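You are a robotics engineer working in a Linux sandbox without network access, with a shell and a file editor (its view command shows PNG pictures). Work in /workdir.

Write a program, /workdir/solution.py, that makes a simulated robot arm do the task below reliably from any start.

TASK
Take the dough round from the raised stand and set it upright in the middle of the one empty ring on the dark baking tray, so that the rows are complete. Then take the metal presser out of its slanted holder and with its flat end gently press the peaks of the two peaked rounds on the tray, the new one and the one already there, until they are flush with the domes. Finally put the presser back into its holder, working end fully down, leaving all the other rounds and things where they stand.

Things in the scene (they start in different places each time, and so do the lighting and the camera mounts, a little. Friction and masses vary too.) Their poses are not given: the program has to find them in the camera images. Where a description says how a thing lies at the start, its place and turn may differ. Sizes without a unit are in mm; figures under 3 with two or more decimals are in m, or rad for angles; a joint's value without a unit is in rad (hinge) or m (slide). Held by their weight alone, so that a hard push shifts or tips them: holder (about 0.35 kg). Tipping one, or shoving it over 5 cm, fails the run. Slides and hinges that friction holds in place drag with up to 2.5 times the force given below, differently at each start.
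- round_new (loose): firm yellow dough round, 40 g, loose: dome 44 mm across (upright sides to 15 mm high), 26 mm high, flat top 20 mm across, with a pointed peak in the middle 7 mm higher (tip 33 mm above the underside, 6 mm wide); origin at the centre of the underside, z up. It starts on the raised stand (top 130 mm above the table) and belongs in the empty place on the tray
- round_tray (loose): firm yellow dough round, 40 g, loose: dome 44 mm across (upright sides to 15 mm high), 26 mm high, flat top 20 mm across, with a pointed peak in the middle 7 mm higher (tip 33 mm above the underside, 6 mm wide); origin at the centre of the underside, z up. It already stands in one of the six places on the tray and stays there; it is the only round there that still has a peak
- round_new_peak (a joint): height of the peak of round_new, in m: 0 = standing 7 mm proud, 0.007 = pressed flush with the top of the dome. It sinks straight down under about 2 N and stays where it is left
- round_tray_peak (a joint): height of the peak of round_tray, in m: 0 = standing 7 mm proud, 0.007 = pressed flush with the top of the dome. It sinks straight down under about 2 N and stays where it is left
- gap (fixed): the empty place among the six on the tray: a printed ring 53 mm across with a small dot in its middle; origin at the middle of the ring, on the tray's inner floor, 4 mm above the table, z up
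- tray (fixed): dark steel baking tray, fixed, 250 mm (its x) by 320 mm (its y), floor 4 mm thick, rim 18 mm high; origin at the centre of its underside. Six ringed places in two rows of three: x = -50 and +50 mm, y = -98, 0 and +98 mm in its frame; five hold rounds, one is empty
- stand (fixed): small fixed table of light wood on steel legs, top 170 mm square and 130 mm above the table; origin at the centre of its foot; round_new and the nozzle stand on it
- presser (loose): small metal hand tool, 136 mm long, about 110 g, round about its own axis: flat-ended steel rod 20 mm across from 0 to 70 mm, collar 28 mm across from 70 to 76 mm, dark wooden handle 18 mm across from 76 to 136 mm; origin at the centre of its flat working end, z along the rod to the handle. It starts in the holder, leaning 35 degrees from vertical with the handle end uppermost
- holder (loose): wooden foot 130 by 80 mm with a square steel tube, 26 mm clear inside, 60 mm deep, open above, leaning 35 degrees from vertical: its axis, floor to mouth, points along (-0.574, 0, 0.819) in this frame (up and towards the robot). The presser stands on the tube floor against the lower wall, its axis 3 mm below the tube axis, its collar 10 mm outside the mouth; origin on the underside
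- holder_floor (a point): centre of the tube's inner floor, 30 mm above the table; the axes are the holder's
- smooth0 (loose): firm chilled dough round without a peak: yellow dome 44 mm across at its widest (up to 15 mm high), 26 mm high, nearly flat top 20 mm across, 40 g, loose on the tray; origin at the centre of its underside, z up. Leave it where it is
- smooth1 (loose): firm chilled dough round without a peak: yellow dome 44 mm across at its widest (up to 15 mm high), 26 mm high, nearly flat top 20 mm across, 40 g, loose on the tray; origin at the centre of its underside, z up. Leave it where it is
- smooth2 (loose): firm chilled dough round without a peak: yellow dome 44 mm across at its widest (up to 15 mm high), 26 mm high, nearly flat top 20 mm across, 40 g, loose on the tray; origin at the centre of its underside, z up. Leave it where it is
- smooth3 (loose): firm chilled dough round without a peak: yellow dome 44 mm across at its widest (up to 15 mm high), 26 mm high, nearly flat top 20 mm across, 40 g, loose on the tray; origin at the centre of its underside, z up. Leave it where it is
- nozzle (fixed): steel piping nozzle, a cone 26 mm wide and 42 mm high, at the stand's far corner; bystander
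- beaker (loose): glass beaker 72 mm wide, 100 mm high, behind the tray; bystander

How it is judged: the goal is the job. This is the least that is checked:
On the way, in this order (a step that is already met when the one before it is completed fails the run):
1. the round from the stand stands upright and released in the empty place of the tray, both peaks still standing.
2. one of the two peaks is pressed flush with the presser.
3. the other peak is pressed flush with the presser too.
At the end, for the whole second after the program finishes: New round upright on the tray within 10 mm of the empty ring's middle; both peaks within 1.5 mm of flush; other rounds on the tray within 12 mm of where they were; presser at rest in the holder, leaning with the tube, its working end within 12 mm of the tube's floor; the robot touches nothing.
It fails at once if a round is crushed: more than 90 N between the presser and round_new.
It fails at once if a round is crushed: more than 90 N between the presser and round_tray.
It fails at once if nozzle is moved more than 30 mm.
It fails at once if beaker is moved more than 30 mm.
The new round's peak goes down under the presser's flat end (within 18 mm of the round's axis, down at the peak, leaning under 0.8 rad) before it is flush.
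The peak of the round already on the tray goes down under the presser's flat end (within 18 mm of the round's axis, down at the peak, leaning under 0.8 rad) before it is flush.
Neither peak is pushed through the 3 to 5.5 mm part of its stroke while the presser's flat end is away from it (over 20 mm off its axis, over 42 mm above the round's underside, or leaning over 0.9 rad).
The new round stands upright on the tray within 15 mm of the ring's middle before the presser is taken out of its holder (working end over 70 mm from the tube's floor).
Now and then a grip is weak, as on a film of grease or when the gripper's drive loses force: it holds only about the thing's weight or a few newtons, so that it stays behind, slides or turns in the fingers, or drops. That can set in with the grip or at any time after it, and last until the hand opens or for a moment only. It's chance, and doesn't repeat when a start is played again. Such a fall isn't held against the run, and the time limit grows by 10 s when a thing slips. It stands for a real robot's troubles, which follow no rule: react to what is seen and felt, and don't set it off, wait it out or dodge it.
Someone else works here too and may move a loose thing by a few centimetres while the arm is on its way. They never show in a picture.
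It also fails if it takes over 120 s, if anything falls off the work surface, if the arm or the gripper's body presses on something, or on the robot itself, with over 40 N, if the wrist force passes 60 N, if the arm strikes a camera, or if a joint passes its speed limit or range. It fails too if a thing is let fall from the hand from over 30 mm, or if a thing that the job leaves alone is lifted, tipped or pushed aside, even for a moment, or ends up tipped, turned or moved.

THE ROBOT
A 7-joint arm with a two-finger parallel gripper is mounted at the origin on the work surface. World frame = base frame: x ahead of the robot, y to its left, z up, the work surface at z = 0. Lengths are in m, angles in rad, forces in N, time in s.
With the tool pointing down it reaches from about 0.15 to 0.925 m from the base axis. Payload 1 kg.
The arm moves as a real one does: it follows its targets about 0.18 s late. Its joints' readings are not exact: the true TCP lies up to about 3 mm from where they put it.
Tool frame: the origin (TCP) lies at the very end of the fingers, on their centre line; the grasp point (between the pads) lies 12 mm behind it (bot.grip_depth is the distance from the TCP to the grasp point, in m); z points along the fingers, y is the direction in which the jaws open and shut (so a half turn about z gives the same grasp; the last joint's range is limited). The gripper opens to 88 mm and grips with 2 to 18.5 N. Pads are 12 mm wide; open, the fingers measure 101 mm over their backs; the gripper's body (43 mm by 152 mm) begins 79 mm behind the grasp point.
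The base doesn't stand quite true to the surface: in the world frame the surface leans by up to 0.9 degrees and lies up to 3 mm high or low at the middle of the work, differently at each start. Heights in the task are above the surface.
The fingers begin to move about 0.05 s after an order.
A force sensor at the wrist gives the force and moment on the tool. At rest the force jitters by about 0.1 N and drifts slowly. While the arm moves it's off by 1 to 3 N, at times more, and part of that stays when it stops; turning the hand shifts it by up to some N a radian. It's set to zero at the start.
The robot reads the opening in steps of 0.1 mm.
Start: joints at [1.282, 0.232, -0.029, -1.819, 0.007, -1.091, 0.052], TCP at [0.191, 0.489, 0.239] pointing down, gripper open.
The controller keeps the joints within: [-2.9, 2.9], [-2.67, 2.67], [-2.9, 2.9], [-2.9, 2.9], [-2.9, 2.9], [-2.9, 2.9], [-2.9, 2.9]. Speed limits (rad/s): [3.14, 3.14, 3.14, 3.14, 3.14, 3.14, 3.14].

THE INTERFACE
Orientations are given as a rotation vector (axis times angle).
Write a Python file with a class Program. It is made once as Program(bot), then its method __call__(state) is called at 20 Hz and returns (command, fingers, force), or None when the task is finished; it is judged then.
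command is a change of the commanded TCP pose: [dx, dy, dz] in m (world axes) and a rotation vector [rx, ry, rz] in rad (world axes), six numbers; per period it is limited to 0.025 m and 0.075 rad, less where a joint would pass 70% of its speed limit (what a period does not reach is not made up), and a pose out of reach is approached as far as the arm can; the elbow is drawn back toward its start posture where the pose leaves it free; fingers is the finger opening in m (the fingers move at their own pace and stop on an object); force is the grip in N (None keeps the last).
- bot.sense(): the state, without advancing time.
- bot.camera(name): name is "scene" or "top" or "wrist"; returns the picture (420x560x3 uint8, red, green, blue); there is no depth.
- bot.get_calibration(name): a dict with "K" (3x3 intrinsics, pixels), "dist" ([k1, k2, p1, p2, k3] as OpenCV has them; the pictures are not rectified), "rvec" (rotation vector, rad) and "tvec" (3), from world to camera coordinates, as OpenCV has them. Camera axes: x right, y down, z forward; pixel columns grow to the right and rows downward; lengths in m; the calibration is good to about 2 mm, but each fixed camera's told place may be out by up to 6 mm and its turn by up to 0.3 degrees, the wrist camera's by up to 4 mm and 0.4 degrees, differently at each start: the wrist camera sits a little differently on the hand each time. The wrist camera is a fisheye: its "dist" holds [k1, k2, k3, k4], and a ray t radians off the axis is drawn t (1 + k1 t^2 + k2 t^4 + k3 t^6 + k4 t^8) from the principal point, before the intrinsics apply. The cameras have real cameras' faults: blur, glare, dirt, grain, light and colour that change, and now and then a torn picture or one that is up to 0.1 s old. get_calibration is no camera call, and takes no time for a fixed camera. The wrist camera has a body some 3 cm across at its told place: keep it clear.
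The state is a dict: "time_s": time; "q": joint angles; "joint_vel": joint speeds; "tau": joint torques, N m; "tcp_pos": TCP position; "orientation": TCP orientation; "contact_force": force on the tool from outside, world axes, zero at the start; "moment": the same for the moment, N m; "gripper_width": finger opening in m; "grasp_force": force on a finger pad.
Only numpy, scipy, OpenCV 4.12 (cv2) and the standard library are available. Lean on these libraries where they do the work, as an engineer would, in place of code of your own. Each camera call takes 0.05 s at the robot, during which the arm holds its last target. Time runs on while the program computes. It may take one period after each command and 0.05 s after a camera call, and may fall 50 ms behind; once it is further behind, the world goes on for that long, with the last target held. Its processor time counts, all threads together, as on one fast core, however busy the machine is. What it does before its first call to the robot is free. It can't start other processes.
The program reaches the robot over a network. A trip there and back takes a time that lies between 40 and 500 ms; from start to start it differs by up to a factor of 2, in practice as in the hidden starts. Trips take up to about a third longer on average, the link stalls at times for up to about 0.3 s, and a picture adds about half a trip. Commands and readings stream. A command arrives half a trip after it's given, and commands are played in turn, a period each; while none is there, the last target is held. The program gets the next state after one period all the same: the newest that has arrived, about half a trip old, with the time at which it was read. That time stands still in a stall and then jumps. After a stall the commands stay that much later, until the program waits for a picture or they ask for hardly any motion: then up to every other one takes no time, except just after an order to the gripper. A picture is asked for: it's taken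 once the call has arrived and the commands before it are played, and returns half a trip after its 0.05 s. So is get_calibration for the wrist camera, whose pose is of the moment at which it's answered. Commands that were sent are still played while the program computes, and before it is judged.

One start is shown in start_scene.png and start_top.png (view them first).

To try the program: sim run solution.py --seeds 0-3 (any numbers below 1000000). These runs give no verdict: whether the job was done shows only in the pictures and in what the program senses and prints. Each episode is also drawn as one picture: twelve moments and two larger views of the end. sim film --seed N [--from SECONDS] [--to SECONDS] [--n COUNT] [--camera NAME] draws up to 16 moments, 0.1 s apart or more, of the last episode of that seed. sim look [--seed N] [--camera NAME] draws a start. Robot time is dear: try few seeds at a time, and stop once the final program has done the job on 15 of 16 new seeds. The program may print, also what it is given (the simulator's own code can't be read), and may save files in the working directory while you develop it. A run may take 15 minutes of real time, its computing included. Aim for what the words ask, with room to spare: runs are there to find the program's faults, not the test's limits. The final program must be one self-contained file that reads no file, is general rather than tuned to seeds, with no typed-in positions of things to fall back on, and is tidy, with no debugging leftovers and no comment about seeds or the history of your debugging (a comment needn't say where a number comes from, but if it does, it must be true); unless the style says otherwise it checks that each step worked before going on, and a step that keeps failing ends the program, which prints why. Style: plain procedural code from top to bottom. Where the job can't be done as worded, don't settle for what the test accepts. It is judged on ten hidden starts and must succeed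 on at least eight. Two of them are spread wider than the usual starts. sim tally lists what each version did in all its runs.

View /workdir/start_scene.png

View /workdir/start_top.png

```bash
cd /workdir; ls -la; sim --help; nproc; python3 -c "import cv2,scipy,numpy;print(cv2.__version__,scipy.__version__,numpy.__version__)"
```

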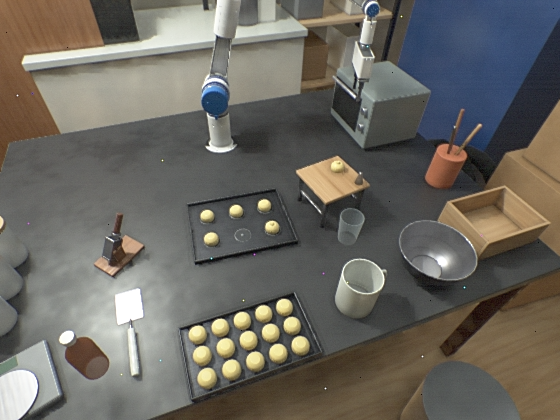

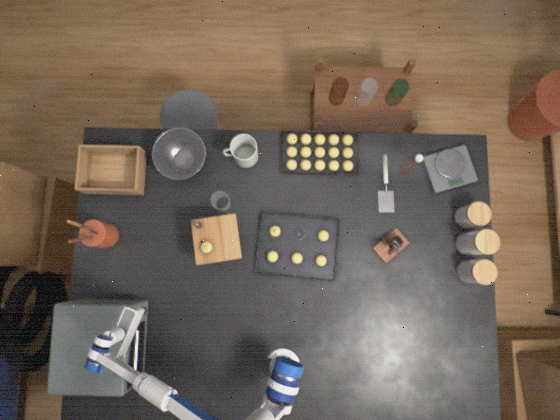

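```text
total 784
drwxr-xr-x  3 agent agent   4096 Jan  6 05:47 .
drwxr-xr-x 23 root  root    4096 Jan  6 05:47 ..
drwxr-xr-x  2 agent agent   4096 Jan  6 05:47 pics
-rw-r--r--  1 agent agent 349880 Jan  1  1970 start_scene.png
-rw-r--r--  1 agent agent 434728 Jan  1  1970 start_top.png
usage: sim [-h] {run,look,film,tally} ...

positional arguments:
  {run,look,film,tally}

options:
  -h, --help            show this help message and exit
4
4.12.0 1.16.1 2.3.5
```

```bash
cd /workdir; for c in run look film tally; do sim $c --help; done; ls pics; sim look --seed 1 --camera wrist; sim look --seed 1; sim tally
```

```text
usage: sim run [-h] [--seeds SEEDS] [--film] program

positional arguments:
  program

options:
  -h, --help     show this help message and exit
  --seeds SEEDS
  --film
usage: sim look [-h] [--seed SEED] [--camera CAMERA]

options:
  -h, --help       show this help message and exit
  --seed SEED
  --camera CAMERA
usage: sim film [-h] [--seed SEED] [--from START] [--to STOP] [--n N]
                [--camera CAMERA]

options:
  -h, --help       show this help message and exit
  --seed SEED
  --from START
  --to STOP
  --n N
  --camera CAMERA
usage: sim tally [-h] [program]

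positional arguments:
  program

options:
  -h, --help  show this help message and exit
picture: /workdir/pics/look_1.png
picture: /workdir/pics/look_2.png
no runs yet
```

View /workdir/pics/look_1.png

View /workdir/pics/look_2.png

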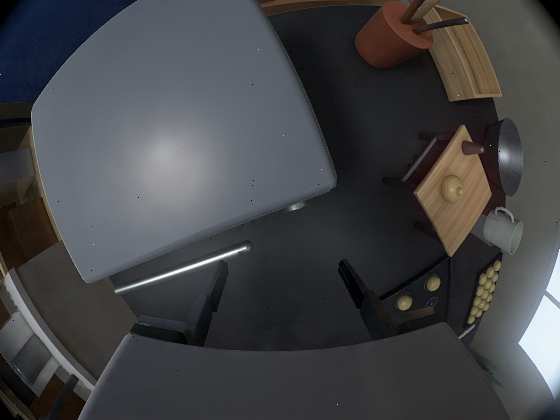

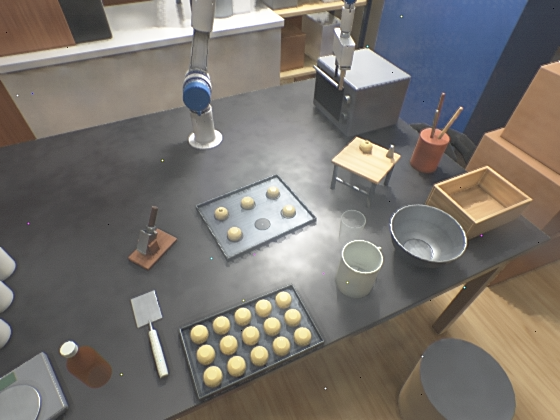

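```bash
cd /workdir; for s in 2 3 4 5 6 7; do sim look --seed $s --camera top; sim look --seed $s --camera scene; done; python3 -c "
import cv2,numpy as np
t=[cv2.imread(f'pics/look_{i}.png') for i in range(3,15,2)]
s=[cv2.imread(f'pics/look_{i}.png') for i in range(4,15,2)]
for n,a in (('t',t),('s',s)):
    cv2.imwrite(f'/tmp/{n}.png',np.vstack([np.hstack(a[:3]),np.hstack(a[3:])]))
"
```

View /tmp/t.png

View /tmp/s.png

```text
picture: /workdir/pics/look_3.png
picture: /workdir/pics/look_4.png
picture: /workdir/pics/look_5.png
picture: /workdir/pics/look_6.png
picture: /workdir/pics/look_7.png
picture: /workdir/pics/look_8.png
picture: /workdir/pics/look_9.png
picture: /workdir/pics/look_10.png
picture: /workdir/pics/look_11.png
picture: /workdir/pics/look_12.png
picture: /workdir/pics/look_13.png
picture: /workdir/pics/look_14.png
```

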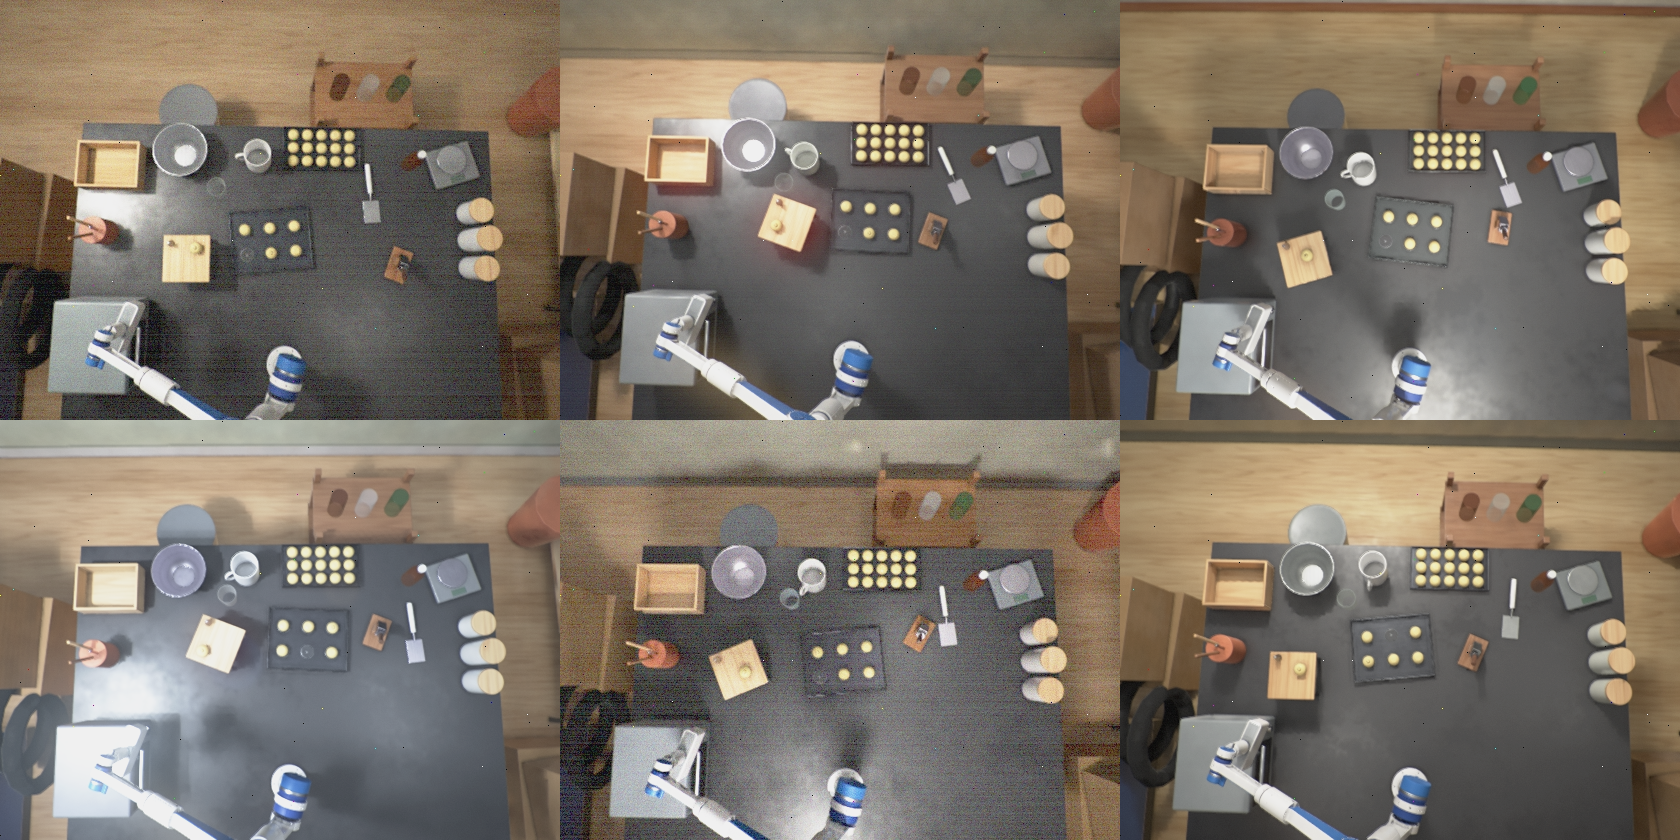

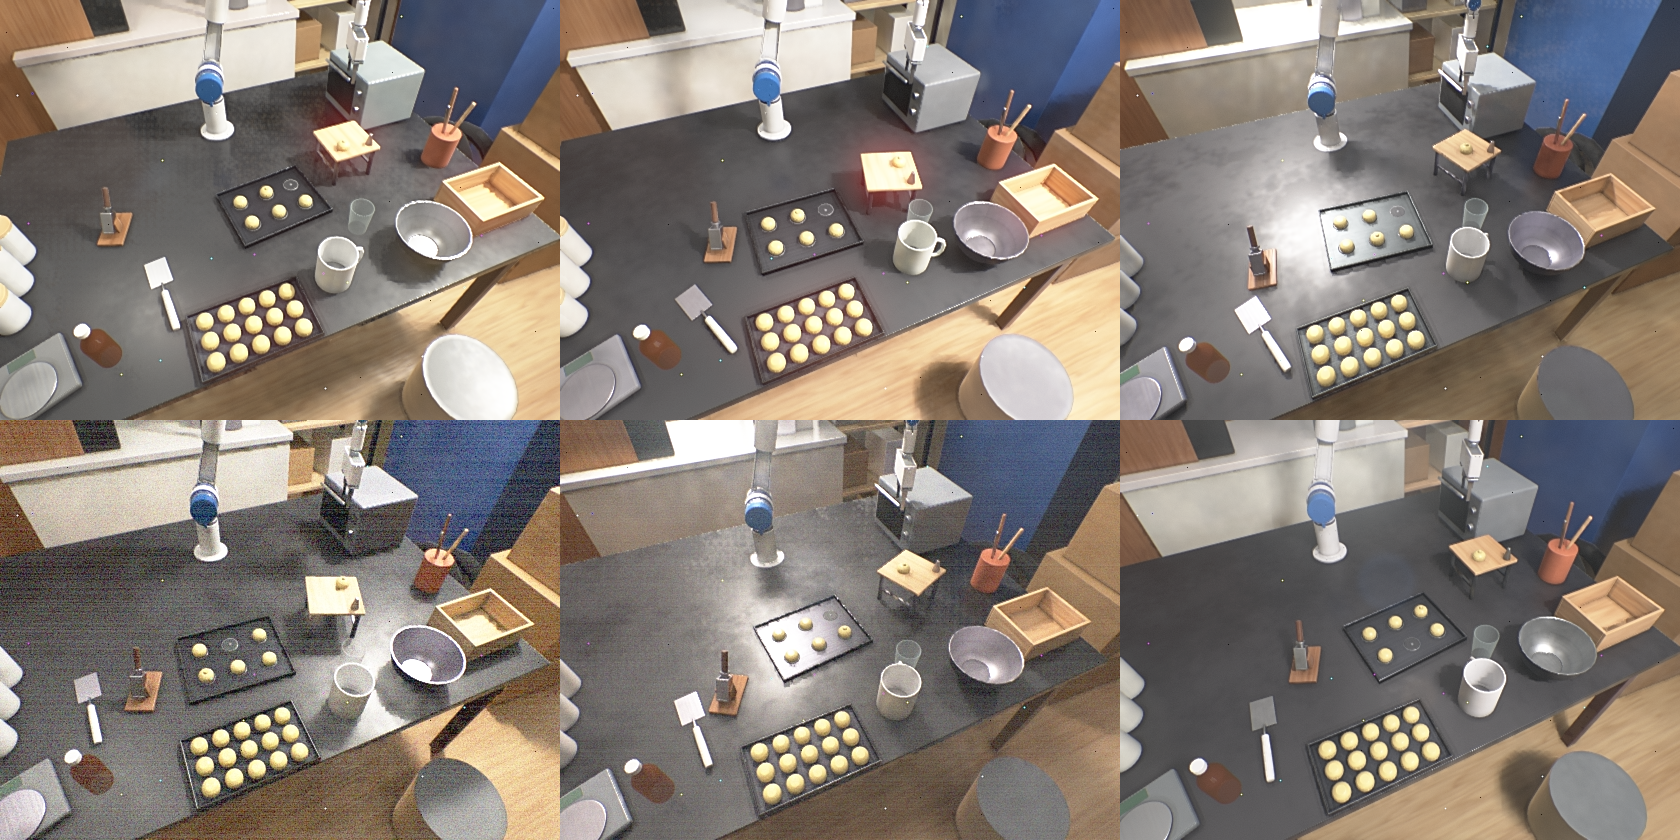

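```bash
mkdir -p /workdir/dev /workdir/data; cd /workdir; cat > dev/explore1.py <<'E'
import numpy as np, cv2, pickle, time
from scipy.spatial.transform import Rotation as Rot
class Program:
    def __init__(s,bot):
        s.bot=bot; s.log=[]; s.pics=[]; s.g=s.run()
    def __call__(s,state):
        s.st=state
        try: c=next(s.g)
        except StopIteration:
            pickle.dump((s.log,s.pics),open('/workdir/data/ex1_%d.pkl'%int(time.time()),'wb')); return None
        s.log.append((state,c,s.p.copy()))
        return c
    def pic(s,n):
        t0=s.bot.sense()['time_s']
        im=s.bot.camera(n); st=s.bot.sense(); cal=s.bot.get_calibration(n)
        print(n,t0,st['time_s'],s.bot.sense()['time_s'],st['tcp_pos']-s.p,st['q'].round(2) if hasattr(st['q'],'round') else st['q'])
        s.pics.append((n,im,cal,st))
    def move(s,p,R,v=0.3,w=1.0):
        p=np.array(p,float); d=p-s.p; rv=(R*s.R.inv()).as_rotvec()
        T=max(np.linalg.norm(d)/v,np.linalg.norm(rv)/w,0.3)*1.5; n=int(T/0.05)+1
        u0=0
        for i in range(1,n+1):
            t=i/n; u=t*t*(3-2*t)
            s.p=s.p+d*(u-u0)
            yield (np.r_[d,rv]*(u-u0),s.f,None); u0=u
        s.R=R
        for i in range(10): yield (np.zeros(6),s.f,None)
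    def run(s):
        s.p=np.array(s.st['tcp_pos']); s.R=Rot.from_rotvec(s.st['orientation']); s.f=0.088
        print(s.st,s.bot.grip_depth,s.R.as_matrix())
        for n in('top','scene','wrist'):
            s.pic(n); print(s.pics[-1][2])
        R0=s.R
        def down(a): return Rot.from_euler('z',a)*R0
        yield from s.move([0.36,0.27,0.26],down(-0.6)); s.pic('wrist')
        yield from s.move([0.40,-0.03,0.20],down(-1.25)); s.pic('wrist')
        yield from s.move([0.42,-0.03,0.10],down(-1.25)); s.pic('wrist')
        s.f=0.018
        yield from s.move([0.42,-0.03,0.10],down(-1.25)); s.pic('wrist')
        s.f=0.088
        yield from s.move([0.38,-0.2,0.24],down(-1.25))
        yield from s.move([0.38,-0.36,0.22],down(-1.6)); s.pic('wrist');s.pic('top');s.pic('scene')
        yield from s.move([0.28,-0.32,0.22],Rot.from_euler('z',-0.3)*Rot.from_euler('y',-0.61)*down(-1.25)); s.pic('wrist');s.pic('top');s.pic('scene')
E
time sim run dev/explore1.py --seeds 0
```

```text
seed 0: ran (21.62 s)
  peaks (forces smoothed over 0.04 s; joint_speed as a share of its limit): {'wrist_N': 0.52, 'joint_speed': 0.5}
  printed:
    {'time_s': 0.0, 'q': array([ 1.28148734,  0.23217016, -0.02859826, -1.81943557,  0.00759154,
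           -1.09070563,  0.05212602]), 'joint_vel': array([-0.00339603, -0.00157471, -0.00289405,  0.00081071,  0.00160103,
            0.00378898,  0.00079097]), 'tau': array([ -0.04243682, -11.11363838,  -0.3925034 ,   6.5731753 ,
            -0.22386722,   0.01307044,   0.0250833 ]), 'tcp_pos': array([0.19112676, 0.4890011 , 0.2381328 ]), 'orientation': array([ 2.59441488e+00,  1.77116588e+00, -9.13940465e-04]), 'contact_force': array([0., 0., 0.]), 'moment': array([-0.00270967, -0.00175272, -0.00407577]), 'grasp_force': 0.0, 'gripper_width': 0.088168} 0.0115 [[ 3.64202747e-01  9.31319625e-01 -3.38209037e-04]
     [ 9.31319478e-01 -3.64202885e-01 -5.36610486e-04]
     [-6.22932584e-04 -1.19545651e-04 -9.99999799e-01]]
    top 0.0 0.3667 0.3667 [1.11167187e-05 3.19190222e-05 2.78259211e-05] [ 1.28  0.23 -0.03 -1.82  0.01 -1.09  0.05]
    {'K': array([[405.74333333,   0.        , 281.18      ],
           [  0.        , 405.88916667, 209.58166667],
           [  0.        ,   0.        ,   1.        ]]), 'dist': array([ 8.700e-03, -5.664e-02, -3.500e-04,  8.000e-05,  3.764e-02]), 'rvec': array([ 2.14380971, -2.16060051,  0.13022127]), 'tvec': array([0.02650643, 0.60093434, 1.55116965])}
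    scene 0.3667 0.9 0.9 [2.38170043e-05 2.25127543e-05 6.45170022e-06] [ 1.28  0.23 -0.03 -1.82  0.01 -1.09  0.05]
    {'K': array([[344.4525 ,   0.     , 272.12375],
           [  0.     , 343.56   , 211.46875],
           [  0.     ,   0.     ,   1.     ]]), 'dist': array([-0.05142,  0.05377, -0.00019,  0.00067, -0.01749]), 'rvec': array([ 2.06806043,  1.39970515, -0.5074432 ]), 'tvec': array([-0.25197457, -0.3244283 ,  1.44533554])}
    wrist 0.9 1.4583 1.8083 [7.06617753e-06 1.10264806e-05 1.22868148e-05] [ 1.28  0.23 -0.03 -1.82  0.01 -1.09  0.05]
    {'K': array([[215.6945,   0.    , 269.5635],
           [  0.    , 215.7505, 221.323 ],
           [  0.    ,   0.    ,   1.    ]]), 'dist': array([-0.02361,  0.00321, -0.00162, -0.00013]), 'rvec': array([-2.77913711,  0.52413075,  0.08302998]), 'tvec': array([0.01429919, 0.45746327, 0.55673703])}
    wrist 3.75 4.3417 4.6917 [0.00042299 0.00039463 0.00083579] [ 0.93  0.1  -0.23 -1.92  0.03 -1.11  0.09]
    wrist 6.7417 7.325 7.6583 [5.94893227e-04 7.35227585e-05 5.71391559e-04] [ 0.37  0.1  -0.38 -2.09  0.05 -0.96  0.01]
    wrist 8.7417 9.3833 9.7167 [ 4.86957925e-05 -5.04374986e-05  1.60891642e-04] [ 0.23  0.28 -0.26 -2.16  0.11 -0.71 -0.05]
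    wrist 10.6833 11.2333 11.6 [ 8.71615733e-05 -1.07763738e-05  3.81980764e-04] [ 0.19  0.27 -0.21 -2.17  0.09 -0.71 -0.03]
    wrist 14.625 15.2083 15.5417 [ 0.00070744 -0.00019181  0.00069929] [-0.49  0.29 -0.25 -1.81  0.08 -1.05 -0.37]
    top 15.5417 16.0917 16.0917 [ 9.24051744e-05 -5.04474877e-05  3.80045885e-04] [-0.49  0.28 -0.25 -1.81  0.08 -1.05 -0.37]
    scene 16.0917 16.6417 16.6417 [ 9.41412088e-05 -5.08093120e-05  3.79751549e-04] [-0.49  0.28 -0.25 -1.81  0.08 -1.05 -0.37]
    wrist 18.0917 18.6667 19.025 [ 0.00010649 -0.00019297  0.00038579] [-0.73 -0.08 -0.31 -2.28  0.73 -0.59 -1.24]
    top 19.025 19.5917 19.5917 [ 8.00383500e-05 -6.35095655e-05  3.73351664e-04] [-0.73 -0.08 -0.31 -2.28  0.73 -0.59 -1.24]
    scene 19.5917 20.1167 20.1167 [ 7.38208208e-05 -6.23564520e-05  3.76406443e-04] [-0.73 -0.08 -0.31 -2.28  0.73 -0.59 -1.24]
seed 0 drawn, picture: /workdir/pics/film_1_0.png
1 run

real	0m25.410s
user	0m0.034s
sys	0m0.018s
```

```bash
cd /workdir; cat > /tmp/a.py <<'E'
import pickle,glob,cv2,numpy as np
from scipy.spatial.transform import Rotation as Rot
np.set_printoptions(precision=4,suppress=True,linewidth=150)
log,pics=pickle.load(open(glob.glob('data/ex1*')[0],'rb'))
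W=[p for p in pics if p[0]=='wrist']
for n,im,cal,st in W:
    Rc=Rot.from_rotvec(cal['rvec']).as_matrix(); C=-Rc.T@cal['tvec']; Rt=Rot.from_rotvec(st['orientation']).as_matrix()
    print(Rt.T@(C-st['tcp_pos']),(Rt.T@Rc.T).ravel(),st['contact_force'])
for n,im,cal,st in pics[:2]:
    Rc=Rot.from_rotvec(cal['rvec']).as_matrix(); print(n,-Rc.T@cal['tvec'])
a=[cv2.resize(w[1][:,:,::-1],None,fx=1.5,fy=1.5,interpolation=cv2.INTER_CUBIC) for w in W[1:]]
cv2.imwrite('/tmp/w.png',np.vstack([np.hstack(a[i:i+2]) for i in (0,2,4)]))
for st,c,p in log[:70:2]: print(round(st['time_s'],3),st['tcp_pos'],p,st['contact_force'])
E
python3 /tmp/a.py
```

View /tmp/w.png

View /workdir/pics/film_1_0.png

```text
[ 0.0833 -0.0145 -0.1479] [ 0.0001 -0.9502 -0.3118  1.     -0.0002  0.0008 -0.0008 -0.3118  0.9502] [-0.024  -0.0303 -0.1372]
[ 0.083  -0.0144 -0.1474] [-0.0002 -0.9498 -0.3127  1.     -0.0005  0.0009 -0.001  -0.3127  0.9498] [ 3.011  -1.5134 -0.2982]
[ 0.083  -0.0144 -0.1477] [-0.0002 -0.95   -0.3122  1.     -0.0005  0.0007 -0.0008 -0.3122  0.95  ] [ 4.9744 -4.9359 -0.0275]
[ 0.0833 -0.0145 -0.1481] [ 0.     -0.9503 -0.3114  1.     -0.0002  0.0007 -0.0007 -0.3114  0.9503] [ 4.8658 -5.0814  0.073 ]
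[ 0.0833 -0.0145 -0.1479] [ 0.     -0.9501 -0.3119  1.     -0.0002  0.0008 -0.0009 -0.3119  0.9501] [ 4.8191 -5.1391  0.0367]
[ 0.0828 -0.0144 -0.1476] [-0.0004 -0.95   -0.3123  1.     -0.0006  0.0005 -0.0007 -0.3123  0.95  ] [ 4.5949 -7.2698  0.1341]
[ 0.0833 -0.0146 -0.1479] [ 0.     -0.9501 -0.3119  1.     -0.0001  0.0004 -0.0004 -0.3119  0.9501] [ 4.0998 -6.843   3.5195]
top [0.3986 0.0117 1.6152]
scene [ 1.1942 -0.2231  0.8842]
0.0 [0.1911 0.489  0.2381] [0.1918 0.4882 0.2382] [0. 0. 0.]
1.933 [0.1912 0.489  0.2381] [0.1965 0.482  0.2388] [ 0.053   0.0339 -0.0084]
2.05 [0.1911 0.489  0.2381] [0.2054 0.4705 0.24  ] [ 0.0205 -0.0585 -0.0998]
2.125 [0.1911 0.489  0.2381] [0.2175 0.4548 0.2415] [-0.0084 -0.0092 -0.0692]
2.233 [0.1911 0.489  0.2381] [0.2323 0.4357 0.2435] [ 0.013   0.0676 -0.0863]
2.35 [0.1912 0.489  0.2382] [0.2488 0.4142 0.2456] [-0.0765  0.0752 -0.2294]
2.433 [0.1929 0.4871 0.2389] [0.2665 0.3912 0.2479] [-0.065   0.5738 -0.5545]
2.533 [0.199  0.4791 0.2396] [0.2846 0.3678 0.2502] [-1.7347  0.0683  0.1517]
2.608 [0.2058 0.4704 0.2405] [0.3023 0.3448 0.2525] [-0.1401 -0.0701 -0.4878]
2.717 [0.2188 0.4538 0.2422] [0.3189 0.3233 0.2547] [ 1.046   1.3118 -1.302 ]
2.833 [0.2336 0.4348 0.2442] [0.3336 0.3042 0.2566] [ 0.8791  0.951  -0.1132]
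2.933 [0.249  0.4155 0.2461] [0.3458 0.2885 0.2582] [1.1962 0.6407 0.1607]
3.025 [0.2648 0.3952 0.2481] [0.3546 0.277  0.2593] [ 1.1457 -1.7545  1.8233]
3.1 [0.2781 0.378  0.2499] [0.3594 0.2708 0.2599] [2.6281 0.8006 0.5318]
3.208 [0.2971 0.3533 0.2524] [0.36 0.27 0.26] [ 1.5638 -1.6621  0.0304]
3.342 [0.319  0.3246 0.2552] [0.36 0.27 0.26] [ 2.7424 -2.1877 -0.6491]
3.392 [0.3264 0.3147 0.2562] [0.36 0.27 0.26] [ 1.7955 -1.6655  0.3323]
3.55 [0.3455 0.2886 0.2582] [0.36 0.27 0.26] [ 3.4364 -2.3307 -0.9818]
3.608 [0.3503 0.2815 0.2585] [0.36 0.27 0.26] [ 2.9843 -1.3163 -1.5452]
3.75 [0.3575 0.2721 0.2594] [0.3601 0.2691 0.2598] [ 3.1054 -1.5214 -0.3664]
4.775 [0.3601 0.27   0.2604] [0.3611 0.2621 0.2584] [ 2.9955 -1.59   -0.1394]
4.892 [0.3601 0.27   0.2604] [0.3628 0.2491 0.2558] [ 3.0833 -1.5101 -0.2184]
4.983 [0.3601 0.27   0.2604] [0.3652 0.231  0.2522] [ 3.076  -1.4681 -0.2287]
5.083 [0.3601 0.2699 0.2604] [0.3682 0.2088 0.2478] [ 3.0313 -1.5757 -0.2055]
5.192 [0.3601 0.2694 0.2603] [0.3715 0.1835 0.2427] [ 2.8145 -1.9506 -0.1225]
5.258 [0.3602 0.2676 0.2599] [0.3752 0.156  0.2372] [ 3.2512 -1.9104  0.1255]
5.383 [0.3608 0.261  0.2583] [0.379  0.1273 0.2315] [ 2.9552 -0.89   -0.0123]
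5.483 [0.3625 0.2493 0.2559] [0.3829 0.0983 0.2257] [ 2.8496 -2.2316  0.117 ]
5.592 [0.3655 0.2297 0.2522] [0.3867 0.0701 0.22  ] [ 2.5313 -1.027   0.8128]
5.692 [0.3688 0.2076 0.2479] [0.3902 0.0435 0.2147] [ 4.1554 -1.7467  1.5164]
5.792 [0.3723 0.1826 0.243 ] [0.3934 0.0196 0.2099] [ 4.2029 -3.628   0.7617]
5.85 [0.3744 0.1671 0.2399] [ 0.3961 -0.0006  0.2059] [ 4.2581 -3.0428 -0.3142]
5.992 [0.3799 0.1273 0.232 ] [ 0.3982 -0.0163  0.2027] [ 5.636 -2.322  0.698]
6.092 [0.3836 0.0988 0.2268] [ 0.3995 -0.0264  0.2007] [ 4.947  -2.6687  0.0095]
6.183 [0.3869 0.0732 0.2221] [ 0.4  -0.03  0.2 ] [ 4.0421 -4.0091  1.2275]
```

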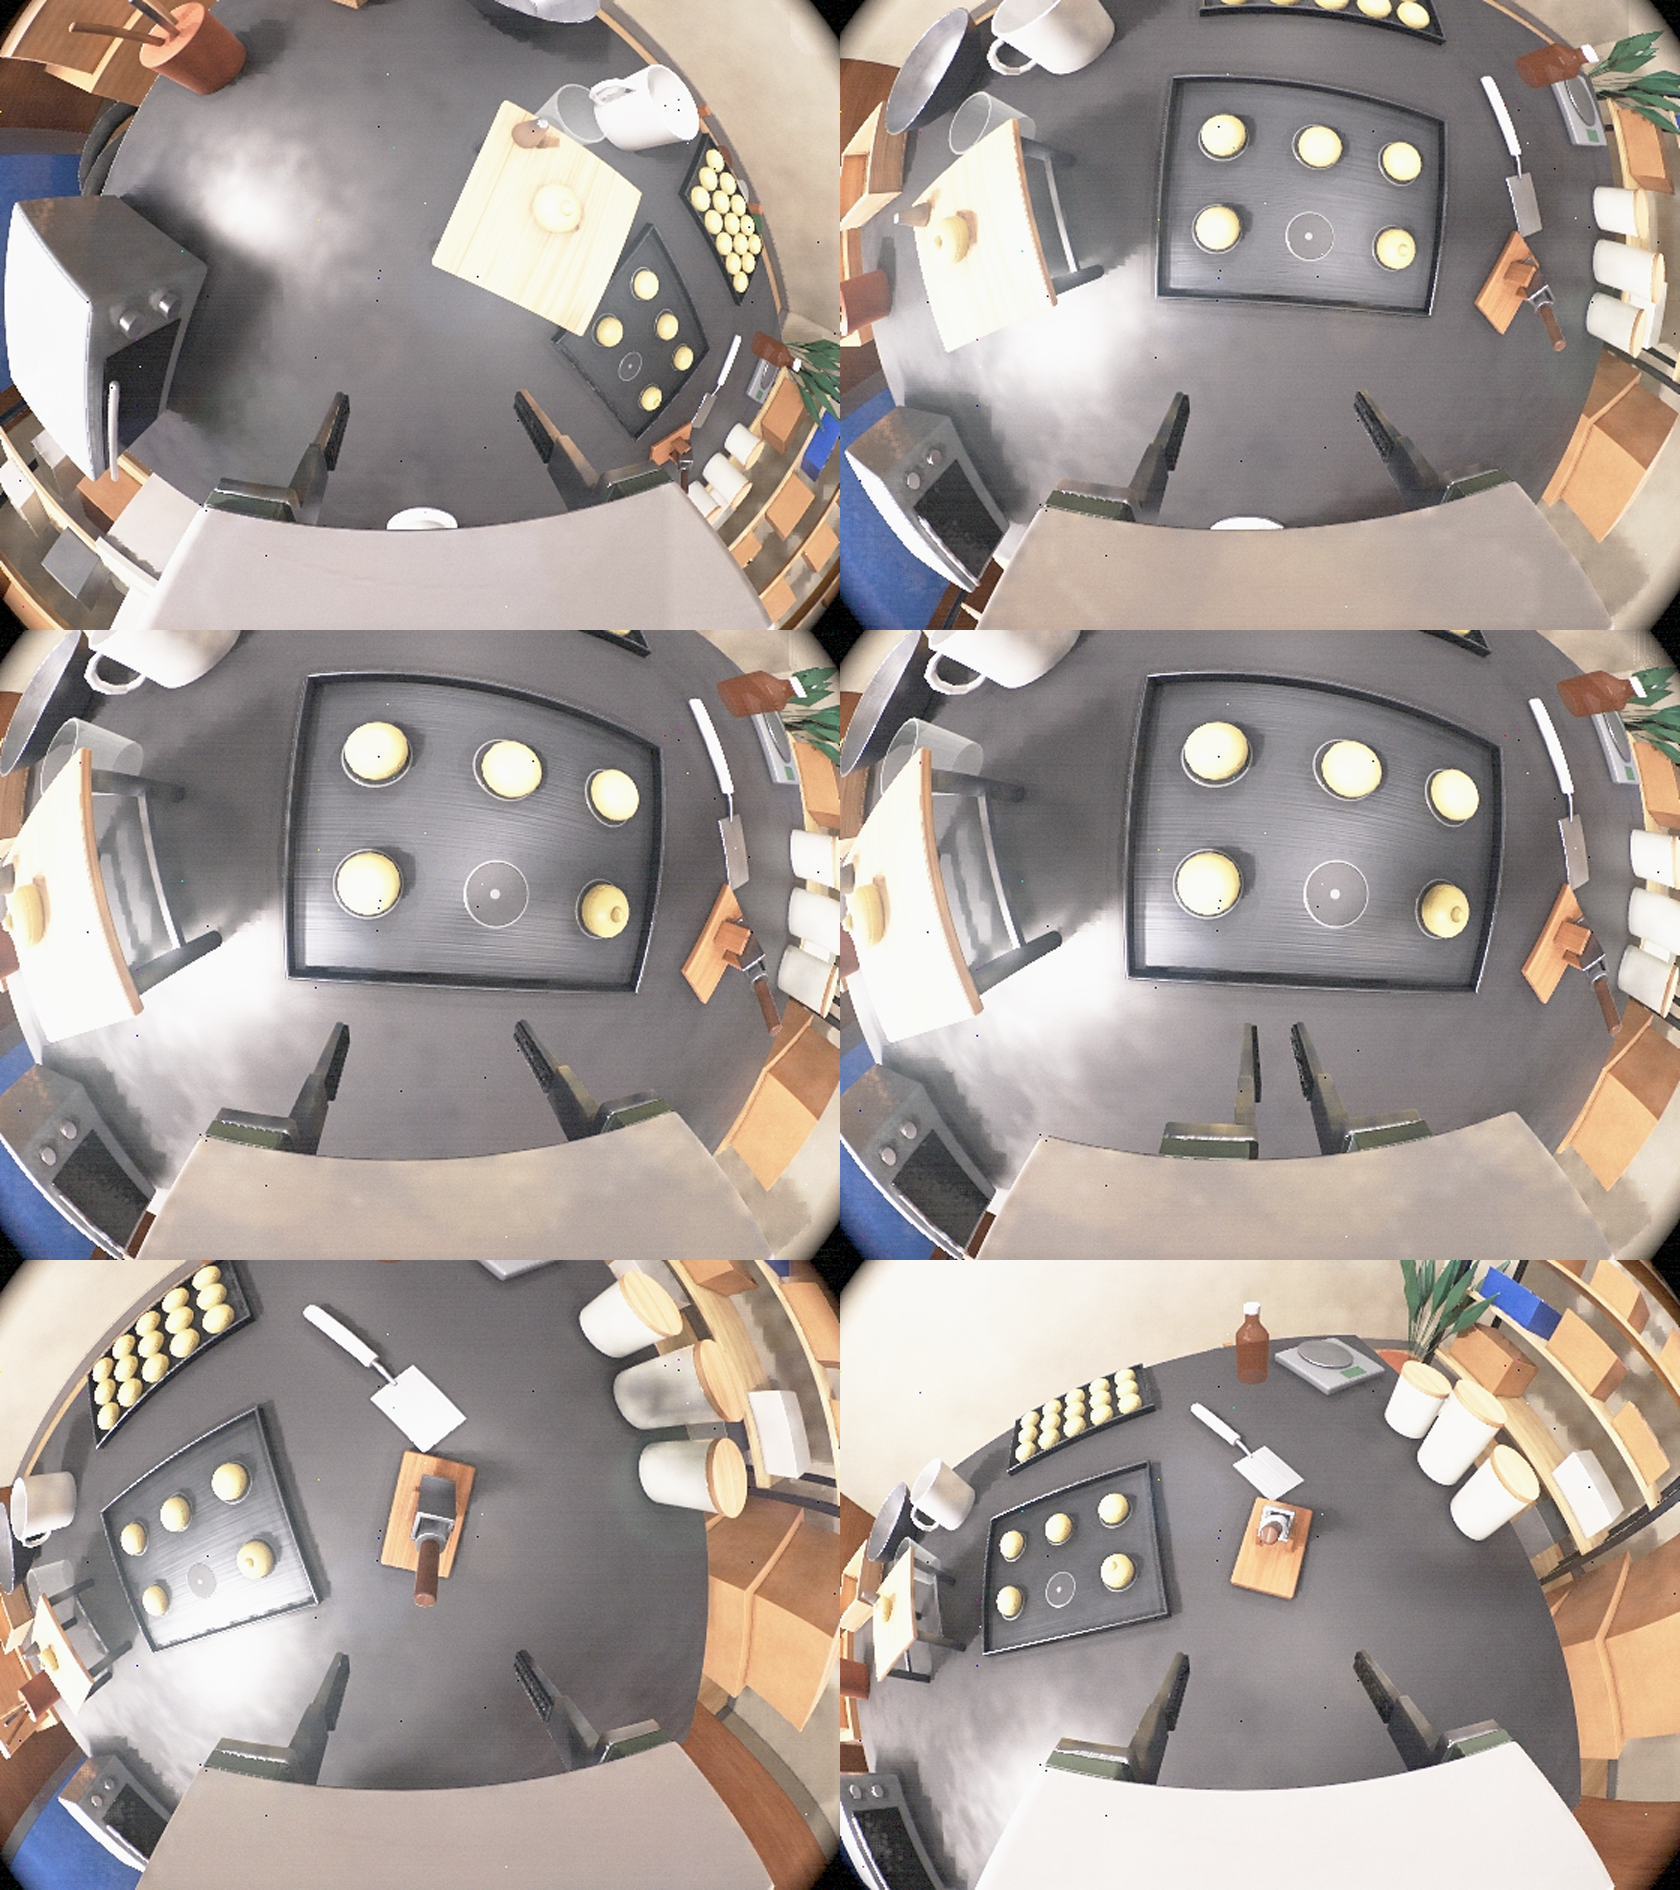

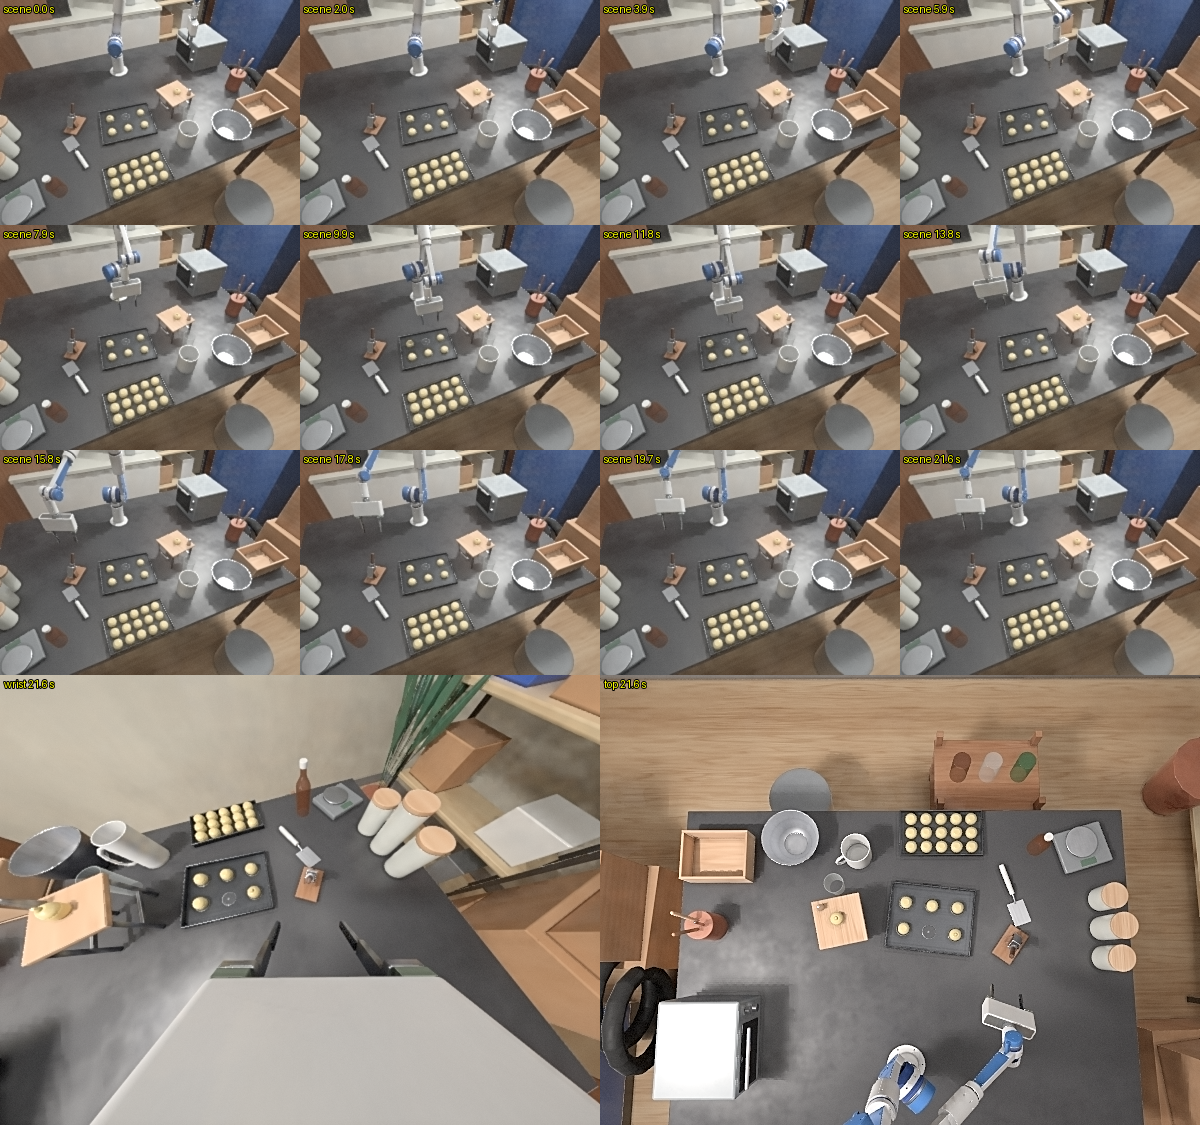

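```bash
cd /workdir; cat > /tmp/a.py <<'E'
import pickle,glob,cv2,numpy as np
log,pics=pickle.load(open(glob.glob('data/ex1*')[0],'rb'))
W=[p[1][:,:,::-1] for p in pics if p[0]=='wrist']
def c(im,x,y,r): return cv2.resize(im[y-r:y+r,x-r:x+r],(560,560),interpolation=cv2.INTER_CUBIC)
a=[c(W[1],365,135,70),c(W[3],370,170,70),c(W[5],285,175,70),c(W[6],288,190,50),c(W[4],285,310,70),c(pics[0][1][:,:,::-1],300,220,120)]
cv2.imwrite('/tmp/w.png',np.vstack([np.hstack(a[:3]),np.hstack(a[3:])]))
E
python3 /tmp/a.py
```

View /tmp/w.png

```bash
cd /workdir; mkdir -p data/look; time (for s in $(seq 100 159); do for c in top scene; do f=$(sim look --seed $s --camera $c | awk '{print $2}'); mv $f data/look/${c}_$s.png; done; done); sim tally
```

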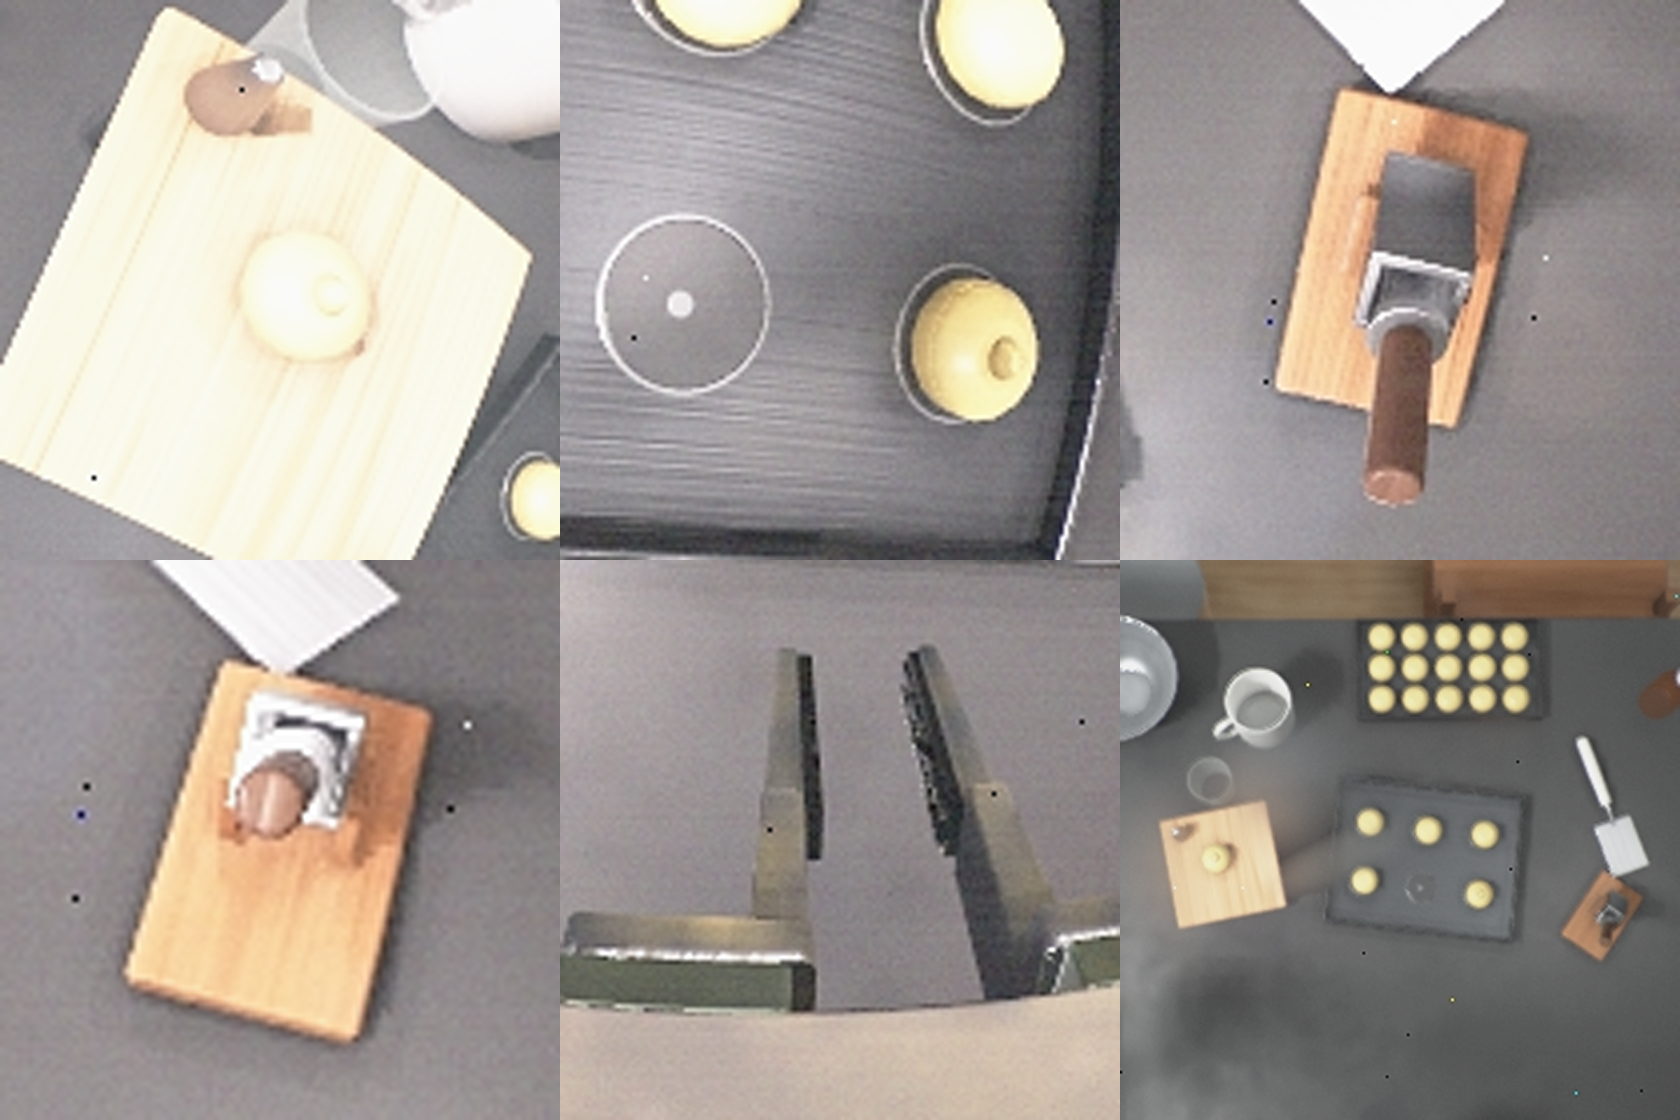

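```text
version 1, dev/explore1.py: 1 runs, on seeds 0; peak wrist force 0 N, highest fall 0 mm, largest shift of a thing to be left alone 0 mm
The program as it stands hasn't run.

real	4m21.018s
user	0m4.354s
sys	0m1.252s
```

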